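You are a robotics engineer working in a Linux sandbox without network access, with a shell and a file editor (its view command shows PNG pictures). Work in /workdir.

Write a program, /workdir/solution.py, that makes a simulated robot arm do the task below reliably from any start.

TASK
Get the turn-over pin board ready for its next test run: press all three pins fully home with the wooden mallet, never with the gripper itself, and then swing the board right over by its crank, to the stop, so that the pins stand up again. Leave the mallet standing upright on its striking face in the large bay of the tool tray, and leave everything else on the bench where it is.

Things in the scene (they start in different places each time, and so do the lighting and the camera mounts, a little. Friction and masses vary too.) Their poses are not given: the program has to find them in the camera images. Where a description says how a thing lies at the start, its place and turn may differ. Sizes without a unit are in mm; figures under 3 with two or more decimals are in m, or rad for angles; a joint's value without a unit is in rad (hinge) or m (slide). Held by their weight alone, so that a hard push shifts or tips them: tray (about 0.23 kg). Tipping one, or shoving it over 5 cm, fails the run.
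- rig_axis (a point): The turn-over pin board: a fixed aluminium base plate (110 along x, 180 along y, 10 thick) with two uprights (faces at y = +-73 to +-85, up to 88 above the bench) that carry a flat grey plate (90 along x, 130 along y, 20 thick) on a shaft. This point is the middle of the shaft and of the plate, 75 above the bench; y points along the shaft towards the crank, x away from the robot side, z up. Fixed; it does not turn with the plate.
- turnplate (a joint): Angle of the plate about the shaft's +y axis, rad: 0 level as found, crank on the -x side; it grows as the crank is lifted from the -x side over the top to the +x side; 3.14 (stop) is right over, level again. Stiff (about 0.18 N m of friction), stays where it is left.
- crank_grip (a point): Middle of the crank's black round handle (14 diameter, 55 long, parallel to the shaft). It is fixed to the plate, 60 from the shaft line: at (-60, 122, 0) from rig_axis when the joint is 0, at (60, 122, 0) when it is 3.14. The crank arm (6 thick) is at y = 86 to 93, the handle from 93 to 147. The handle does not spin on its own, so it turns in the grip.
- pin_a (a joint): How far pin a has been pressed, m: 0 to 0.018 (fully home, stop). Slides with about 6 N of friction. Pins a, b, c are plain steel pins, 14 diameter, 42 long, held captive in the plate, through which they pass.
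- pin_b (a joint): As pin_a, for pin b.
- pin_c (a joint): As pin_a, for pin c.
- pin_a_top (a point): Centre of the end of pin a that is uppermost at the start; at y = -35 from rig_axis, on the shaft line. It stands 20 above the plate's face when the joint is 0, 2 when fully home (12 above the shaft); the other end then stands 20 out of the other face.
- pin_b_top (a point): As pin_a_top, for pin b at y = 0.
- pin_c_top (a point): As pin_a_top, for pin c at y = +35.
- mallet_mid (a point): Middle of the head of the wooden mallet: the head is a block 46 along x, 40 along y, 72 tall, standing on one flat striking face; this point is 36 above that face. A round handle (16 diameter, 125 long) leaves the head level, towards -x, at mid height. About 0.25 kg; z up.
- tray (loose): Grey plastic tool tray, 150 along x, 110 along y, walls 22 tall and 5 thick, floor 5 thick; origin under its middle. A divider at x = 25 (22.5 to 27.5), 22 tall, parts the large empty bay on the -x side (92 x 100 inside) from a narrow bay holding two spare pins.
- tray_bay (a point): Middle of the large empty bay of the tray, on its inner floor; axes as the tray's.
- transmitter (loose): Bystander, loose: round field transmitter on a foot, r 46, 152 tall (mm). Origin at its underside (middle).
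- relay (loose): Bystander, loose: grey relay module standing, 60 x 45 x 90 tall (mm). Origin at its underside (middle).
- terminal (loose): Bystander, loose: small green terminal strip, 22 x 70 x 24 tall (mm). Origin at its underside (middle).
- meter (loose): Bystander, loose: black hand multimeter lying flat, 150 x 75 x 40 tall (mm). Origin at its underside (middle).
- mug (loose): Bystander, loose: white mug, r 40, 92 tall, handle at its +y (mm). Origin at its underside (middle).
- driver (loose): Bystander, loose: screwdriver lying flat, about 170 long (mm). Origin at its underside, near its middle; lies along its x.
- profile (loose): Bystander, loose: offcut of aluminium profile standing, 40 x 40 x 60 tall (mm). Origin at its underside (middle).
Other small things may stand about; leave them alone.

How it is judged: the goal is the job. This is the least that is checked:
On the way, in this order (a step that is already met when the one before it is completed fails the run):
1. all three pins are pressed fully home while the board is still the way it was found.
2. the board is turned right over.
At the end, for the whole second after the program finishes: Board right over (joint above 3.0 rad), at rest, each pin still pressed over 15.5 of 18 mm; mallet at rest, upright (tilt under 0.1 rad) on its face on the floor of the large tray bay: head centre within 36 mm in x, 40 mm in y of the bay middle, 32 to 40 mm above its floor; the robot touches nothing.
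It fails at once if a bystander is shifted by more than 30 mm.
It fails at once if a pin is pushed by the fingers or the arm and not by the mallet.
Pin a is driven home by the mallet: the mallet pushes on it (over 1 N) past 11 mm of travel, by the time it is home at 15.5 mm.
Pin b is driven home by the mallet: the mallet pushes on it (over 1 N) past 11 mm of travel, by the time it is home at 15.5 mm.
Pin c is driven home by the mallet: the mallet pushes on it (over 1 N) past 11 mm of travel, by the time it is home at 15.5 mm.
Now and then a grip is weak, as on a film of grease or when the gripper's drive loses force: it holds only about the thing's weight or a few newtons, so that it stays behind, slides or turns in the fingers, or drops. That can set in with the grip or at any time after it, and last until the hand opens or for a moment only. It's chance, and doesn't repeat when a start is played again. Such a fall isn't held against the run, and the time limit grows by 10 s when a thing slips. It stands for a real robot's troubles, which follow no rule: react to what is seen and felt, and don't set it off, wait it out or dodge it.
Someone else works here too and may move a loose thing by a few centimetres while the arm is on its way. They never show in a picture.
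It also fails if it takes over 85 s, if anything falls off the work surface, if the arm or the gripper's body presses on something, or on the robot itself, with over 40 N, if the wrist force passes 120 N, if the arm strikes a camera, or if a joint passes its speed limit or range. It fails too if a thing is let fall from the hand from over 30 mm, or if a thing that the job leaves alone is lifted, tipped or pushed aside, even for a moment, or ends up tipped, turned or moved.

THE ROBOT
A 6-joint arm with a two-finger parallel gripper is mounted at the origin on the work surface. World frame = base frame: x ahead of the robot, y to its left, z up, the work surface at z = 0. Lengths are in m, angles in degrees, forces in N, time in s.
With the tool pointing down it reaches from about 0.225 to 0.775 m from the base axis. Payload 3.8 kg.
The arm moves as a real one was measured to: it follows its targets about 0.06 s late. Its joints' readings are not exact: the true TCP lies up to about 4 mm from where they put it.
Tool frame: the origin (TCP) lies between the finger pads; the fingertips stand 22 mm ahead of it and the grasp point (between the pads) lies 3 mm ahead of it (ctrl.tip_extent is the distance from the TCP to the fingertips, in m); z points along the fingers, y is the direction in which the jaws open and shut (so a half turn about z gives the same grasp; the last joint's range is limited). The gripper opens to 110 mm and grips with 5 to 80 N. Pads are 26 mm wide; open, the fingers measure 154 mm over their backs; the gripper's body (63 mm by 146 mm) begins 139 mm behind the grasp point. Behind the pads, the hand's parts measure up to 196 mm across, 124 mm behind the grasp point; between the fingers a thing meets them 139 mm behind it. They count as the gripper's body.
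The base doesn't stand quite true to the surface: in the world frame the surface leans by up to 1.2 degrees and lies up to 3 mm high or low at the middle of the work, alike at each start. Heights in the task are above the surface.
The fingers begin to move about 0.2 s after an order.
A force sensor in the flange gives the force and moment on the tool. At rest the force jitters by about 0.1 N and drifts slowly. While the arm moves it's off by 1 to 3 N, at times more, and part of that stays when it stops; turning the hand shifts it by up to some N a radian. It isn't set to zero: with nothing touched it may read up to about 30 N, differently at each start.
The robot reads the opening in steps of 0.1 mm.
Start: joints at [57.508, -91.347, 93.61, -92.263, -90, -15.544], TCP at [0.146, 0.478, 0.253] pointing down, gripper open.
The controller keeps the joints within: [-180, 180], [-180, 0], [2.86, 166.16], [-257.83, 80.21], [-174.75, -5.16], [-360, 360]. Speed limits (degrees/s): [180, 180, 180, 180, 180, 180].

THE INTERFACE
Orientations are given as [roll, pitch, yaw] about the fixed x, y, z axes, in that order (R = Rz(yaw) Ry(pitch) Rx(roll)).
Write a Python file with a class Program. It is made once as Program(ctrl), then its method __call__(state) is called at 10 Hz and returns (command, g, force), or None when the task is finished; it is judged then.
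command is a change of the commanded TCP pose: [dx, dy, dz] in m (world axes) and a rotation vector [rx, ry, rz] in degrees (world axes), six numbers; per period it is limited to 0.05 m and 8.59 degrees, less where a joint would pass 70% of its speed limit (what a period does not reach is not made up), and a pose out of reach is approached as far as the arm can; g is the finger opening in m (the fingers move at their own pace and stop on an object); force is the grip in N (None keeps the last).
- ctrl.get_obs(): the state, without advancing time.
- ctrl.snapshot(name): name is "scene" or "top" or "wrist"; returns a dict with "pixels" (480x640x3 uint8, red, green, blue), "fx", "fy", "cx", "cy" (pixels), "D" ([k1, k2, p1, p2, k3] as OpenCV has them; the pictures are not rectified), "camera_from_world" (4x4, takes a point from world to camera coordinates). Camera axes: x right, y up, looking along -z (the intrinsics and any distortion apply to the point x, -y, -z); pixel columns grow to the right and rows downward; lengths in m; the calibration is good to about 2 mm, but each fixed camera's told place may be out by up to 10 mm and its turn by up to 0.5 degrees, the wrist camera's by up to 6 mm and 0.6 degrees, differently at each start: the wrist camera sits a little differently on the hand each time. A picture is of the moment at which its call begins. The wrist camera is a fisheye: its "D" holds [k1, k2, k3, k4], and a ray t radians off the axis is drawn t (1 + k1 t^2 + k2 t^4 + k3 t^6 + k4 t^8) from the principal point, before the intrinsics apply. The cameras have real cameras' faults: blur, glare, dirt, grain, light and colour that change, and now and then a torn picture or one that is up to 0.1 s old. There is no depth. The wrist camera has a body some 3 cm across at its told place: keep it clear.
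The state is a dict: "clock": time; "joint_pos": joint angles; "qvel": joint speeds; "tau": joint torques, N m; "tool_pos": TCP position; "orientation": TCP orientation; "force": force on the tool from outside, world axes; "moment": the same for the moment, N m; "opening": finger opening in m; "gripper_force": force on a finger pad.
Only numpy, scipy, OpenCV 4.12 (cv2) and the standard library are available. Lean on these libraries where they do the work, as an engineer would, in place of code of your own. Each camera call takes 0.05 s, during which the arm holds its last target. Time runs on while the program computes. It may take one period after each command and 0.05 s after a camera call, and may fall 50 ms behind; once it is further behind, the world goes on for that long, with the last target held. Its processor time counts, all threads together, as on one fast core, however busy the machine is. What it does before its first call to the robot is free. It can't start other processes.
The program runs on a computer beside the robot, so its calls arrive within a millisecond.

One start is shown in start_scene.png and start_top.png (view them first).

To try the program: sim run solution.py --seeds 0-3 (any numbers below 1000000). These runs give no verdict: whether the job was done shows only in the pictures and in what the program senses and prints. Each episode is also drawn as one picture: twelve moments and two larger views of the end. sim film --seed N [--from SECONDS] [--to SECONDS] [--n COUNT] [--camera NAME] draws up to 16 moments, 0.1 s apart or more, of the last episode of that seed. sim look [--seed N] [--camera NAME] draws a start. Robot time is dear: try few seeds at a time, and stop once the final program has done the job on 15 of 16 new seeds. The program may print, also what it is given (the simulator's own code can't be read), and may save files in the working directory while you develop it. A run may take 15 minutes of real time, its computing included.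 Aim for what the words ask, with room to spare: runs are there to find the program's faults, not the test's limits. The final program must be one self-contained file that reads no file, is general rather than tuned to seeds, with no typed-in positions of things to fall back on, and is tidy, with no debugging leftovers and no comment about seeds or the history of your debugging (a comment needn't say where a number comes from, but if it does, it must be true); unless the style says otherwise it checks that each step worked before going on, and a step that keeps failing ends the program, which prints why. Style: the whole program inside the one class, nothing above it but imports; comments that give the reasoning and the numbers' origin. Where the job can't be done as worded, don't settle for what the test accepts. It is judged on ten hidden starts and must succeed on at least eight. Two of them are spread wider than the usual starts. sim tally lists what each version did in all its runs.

View /workdir/start_scene.png

View /workdir/start_top.png

```bash
cd /workdir; ls -la; sim --help; sim run --help; sim look --help; sim film --help; nproc; python3 -V; python3 -c "import matplotlib"
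```

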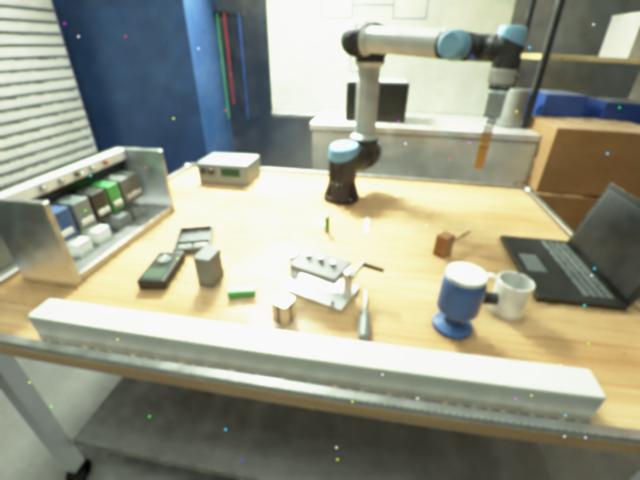

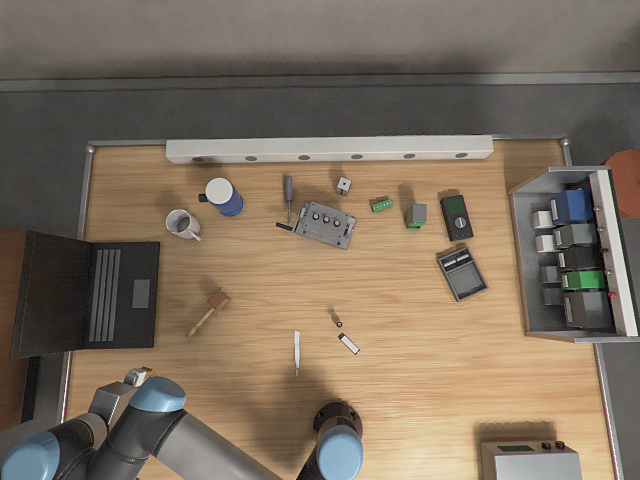

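```text
total 808
drwxr-xr-x  3 agent agent   4096 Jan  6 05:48 .
drwxr-xr-x 23 root  root    4096 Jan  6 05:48 ..
drwxr-xr-x  2 agent agent   4096 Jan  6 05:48 pics
-rw-r--r--  1 agent agent 333243 Jan  1  1970 start_scene.png
-rw-r--r--  1 agent agent 477721 Jan  1  1970 start_top.png
usage: sim [-h] {run,look,film,tally} ...

positional arguments:
  {run,look,film,tally}

options:
  -h, --help            show this help message and exit
usage: sim run [-h] [--seeds SEEDS] [--film] program

positional arguments:
  program

options:
  -h, --help     show this help message and exit
  --seeds SEEDS
  --film
usage: sim look [-h] [--seed SEED] [--camera CAMERA]

options:
  -h, --help       show this help message and exit
  --seed SEED
  --camera CAMERA
usage: sim film [-h] [--seed SEED] [--from START] [--to STOP] [--n N]
                [--camera CAMERA]

options:
  -h, --help       show this help message and exit
  --seed SEED
  --from START
  --to STOP
  --n N
  --camera CAMERA
4
Python 3.13.15
Traceback (most recent call last):
  File "<string>", line 1, in <module>
    import matplotlib
ModuleNotFoundError: No module named 'matplotlib'
```

```bash
cd /workdir; for s in 0 1 2 3 4 5; do sim look --seed $s --camera top; done; sim look --seed 0 --camera wrist; ls pics; sim tally
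```

```text
picture: /workdir/pics/look_1.png
picture: /workdir/pics/look_2.png
picture: /workdir/pics/look_3.png
picture: /workdir/pics/look_4.png
picture: /workdir/pics/look_5.png
picture: /workdir/pics/look_6.png
picture: /workdir/pics/look_7.png
look_1.png
look_2.png
look_3.png
look_4.png
look_5.png
look_6.png
look_7.png
no runs yet
```

```bash
cd /workdir; python3 -c "
import cv2,numpy as np
im=[cv2.imread(f'pics/look_{i}.png') for i in range(1,7)]
print(im[0].shape)
cv2.imwrite('m.png',np.vstack([np.hstack(im[i:i+2]) for i in (0,2,4)]))"
```

View /workdir/m.png

View /workdir/pics/look_7.png

```text
(480, 640, 3)
```

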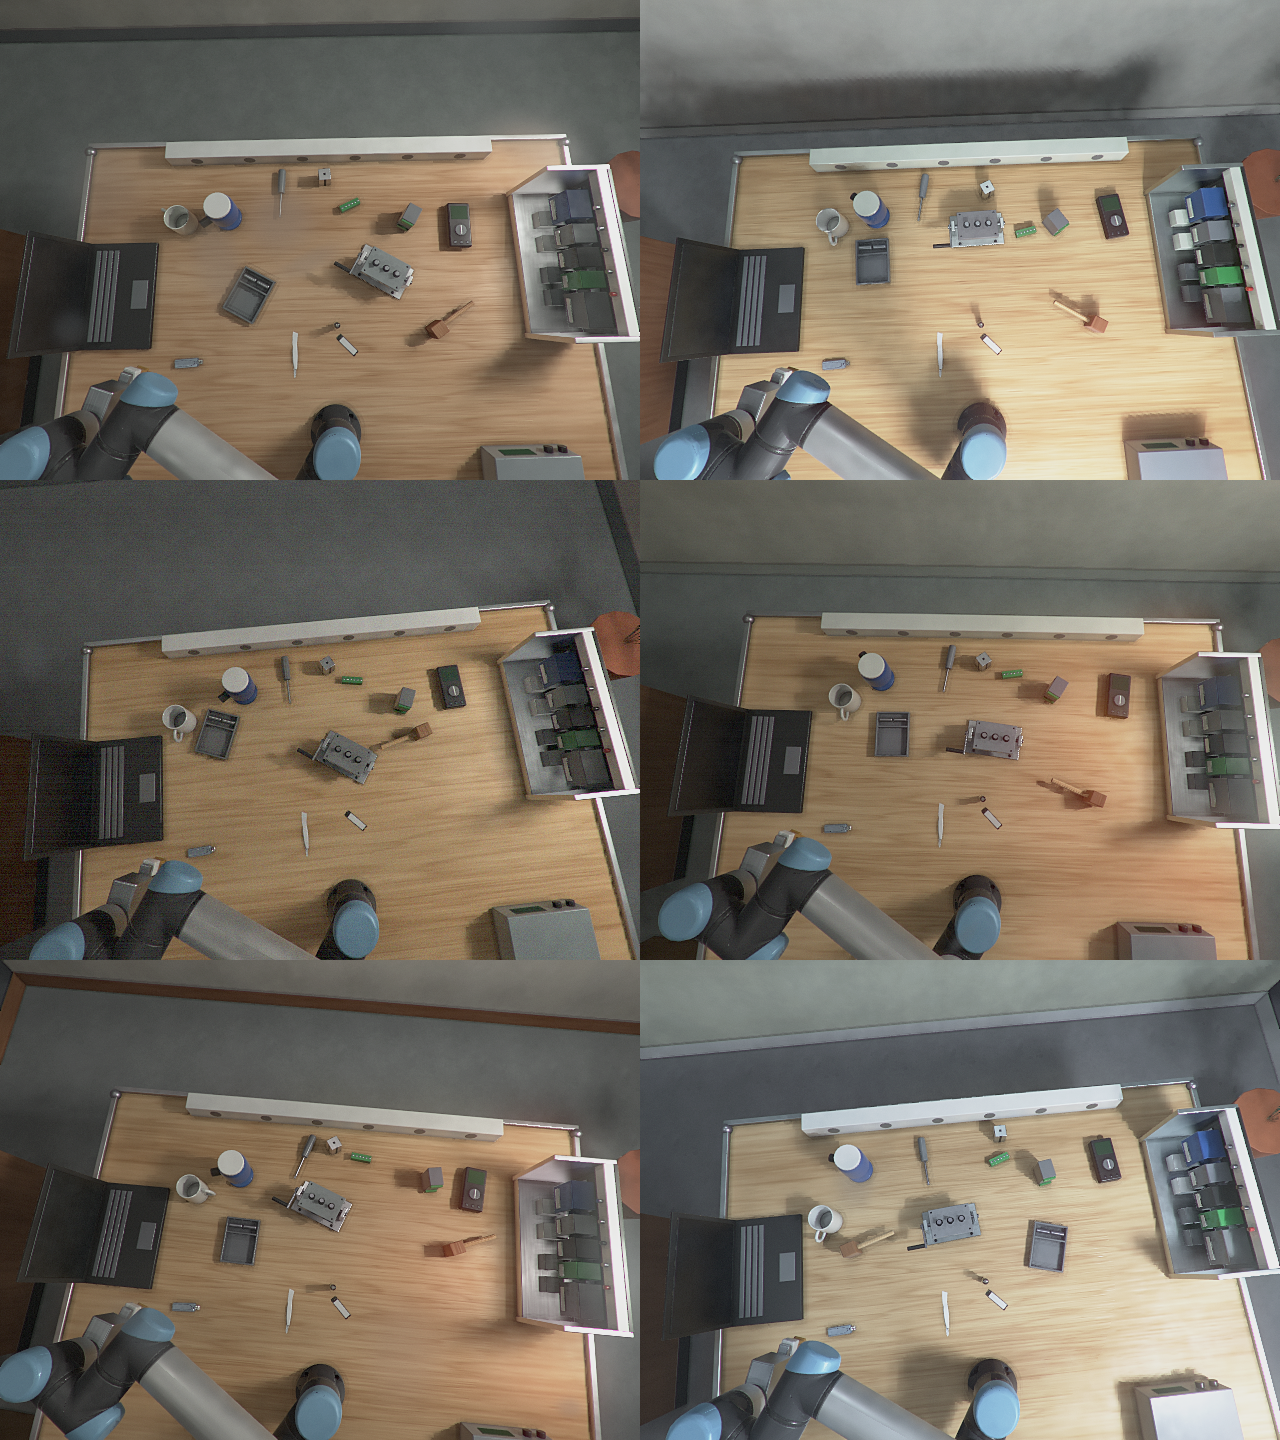

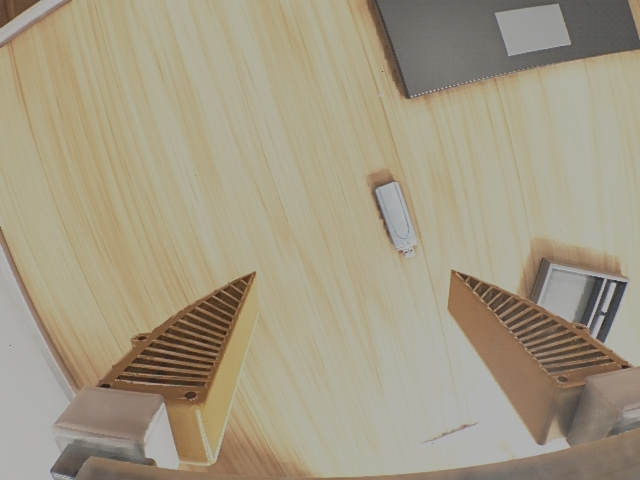

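```bash
cd /workdir; mkdir -p data; cat > probe0.py <<'E'
import numpy as np, pickle, time, os
class Program:
    def __init__(s,ctrl): s.c=ctrl
    def __call__(s,st):
        d={'st':st,'top':[s.c.snapshot('top') for i in range(3)],'scene':s.c.snapshot('scene'),'wrist':s.c.snapshot('wrist')}
        n=len([f for f in os.listdir('data') if f.startswith('s')])
        pickle.dump(d,open(f'data/s{n}.pk','wb'))
        if n==0:
            np.set_printoptions(precision=4,suppress=True)
            print(st, s.c.tip_extent, [a for a in dir(s.c) if a[0]!='_'])
            for k in (d['top'][0],d['scene'],d['wrist']): print({a:b for a,b in k.items() if a!='pixels'}, np.linalg.inv(k['camera_from_world']))
        return None
E
time sim run probe0.py --seeds 0; ls data pics
```

```text
seed 0: ran (1.55 s)
  peaks (forces smoothed over 0.04 s; joint_speed as a share of its limit): {'wrist_N': 0.03, 'joint_speed': 0.0}
  printed:
    {'clock': 0.0, 'joint_pos': array([ 57.5059, -91.3478,  93.6133, -92.2629, -90.0002, -15.5482]), 'qvel': array([ 0.0826, -0.0475, -0.1663, -0.0516, -0.1074, -0.0186]), 'tau': array([ -0.0305, -23.7149, -24.5301,  -2.8016,  -0.0214,   0.0056]), 'tool_pos': array([0.1457, 0.4783, 0.2531]), 'orientation': array([ 179.9995,   -0.0025, -106.9458]), 'force': array([  9.5489,  18.4822, -30.9659]), 'moment': array([ 0.7927, -0.0806,  0.1974]), 'gripper_force': 0.0, 'opening': 0.11055799999999999} 0.022 ['PlanningError', 'get_obs', 'snapshot', 'tip_extent']
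    {'fx': 366.35, 'fy': 366.46, 'cx': 321.98, 'cy': 233.03, 'D': array([-0.0326,  0.0369, -0.0002, -0.0002, -0.0128]), 'camera_from_world': array([[-0.0278, -0.9994, -0.0195,  0.0452],
           [ 0.9771, -0.0313,  0.2107, -0.604 ],
           [-0.2112, -0.0132,  0.9774, -1.1043],
           [ 0.    ,  0.    ,  0.    ,  1.    ]])} [[-0.0278  0.9771 -0.2112  0.3581]
     [-0.9994 -0.0313 -0.0132  0.0117]
     [-0.0195  0.2107  0.9774  1.2075]
     [ 0.      0.      0.      1.    ]]
    {'fx': 334.8571428571429, 'fy': 334.8571428571429, 'cx': 323.5, 'cy': 248.64285714285714, 'D': array([-0.0303,  0.    ,  0.    ,  0.    ,  0.    ]), 'camera_from_world': array([[-0.146 ,  0.9889,  0.027 ,  0.0413],
           [-0.5205, -0.1   ,  0.848 ,  0.2345],
           [ 0.8413,  0.1097,  0.5293, -1.4198],
           [ 0.    ,  0.    ,  0.    ,  1.    ]])} [[-0.146  -0.5205  0.8413  1.3225]
     [ 0.9889 -0.1     0.1097  0.1384]
     [ 0.027   0.848   0.5293  0.5516]
     [ 0.      0.      0.      1.    ]]
    {'fx': 419.3, 'fy': 419.0, 'cx': 319.5, 'cy': 239.5, 'D': array([-0.012,  0.   ,  0.   ,  0.   ]), 'camera_from_world': array([[ 0.9564, -0.292 ,  0.0003,  0.0175],
           [ 0.2825,  0.9251, -0.2537, -0.451 ],
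           [ 0.0737,  0.2427,  0.9673, -0.5862],
           [ 0.    ,  0.    ,  0.    ,  1.    ]])} [[ 0.9564  0.2825  0.0737  0.1539]
     [-0.292   0.9251  0.2427  0.5647]
     [ 0.0003 -0.2537  0.9673  0.4526]
     [ 0.      0.      0.      1.    ]]
1 run
data:
s0.pk

pics:
look_1.png
look_2.png
look_3.png
look_4.png
look_5.png
look_6.png
look_7.png

real	0m3.291s
user	0m0.027s
sys	0m0.004s
```

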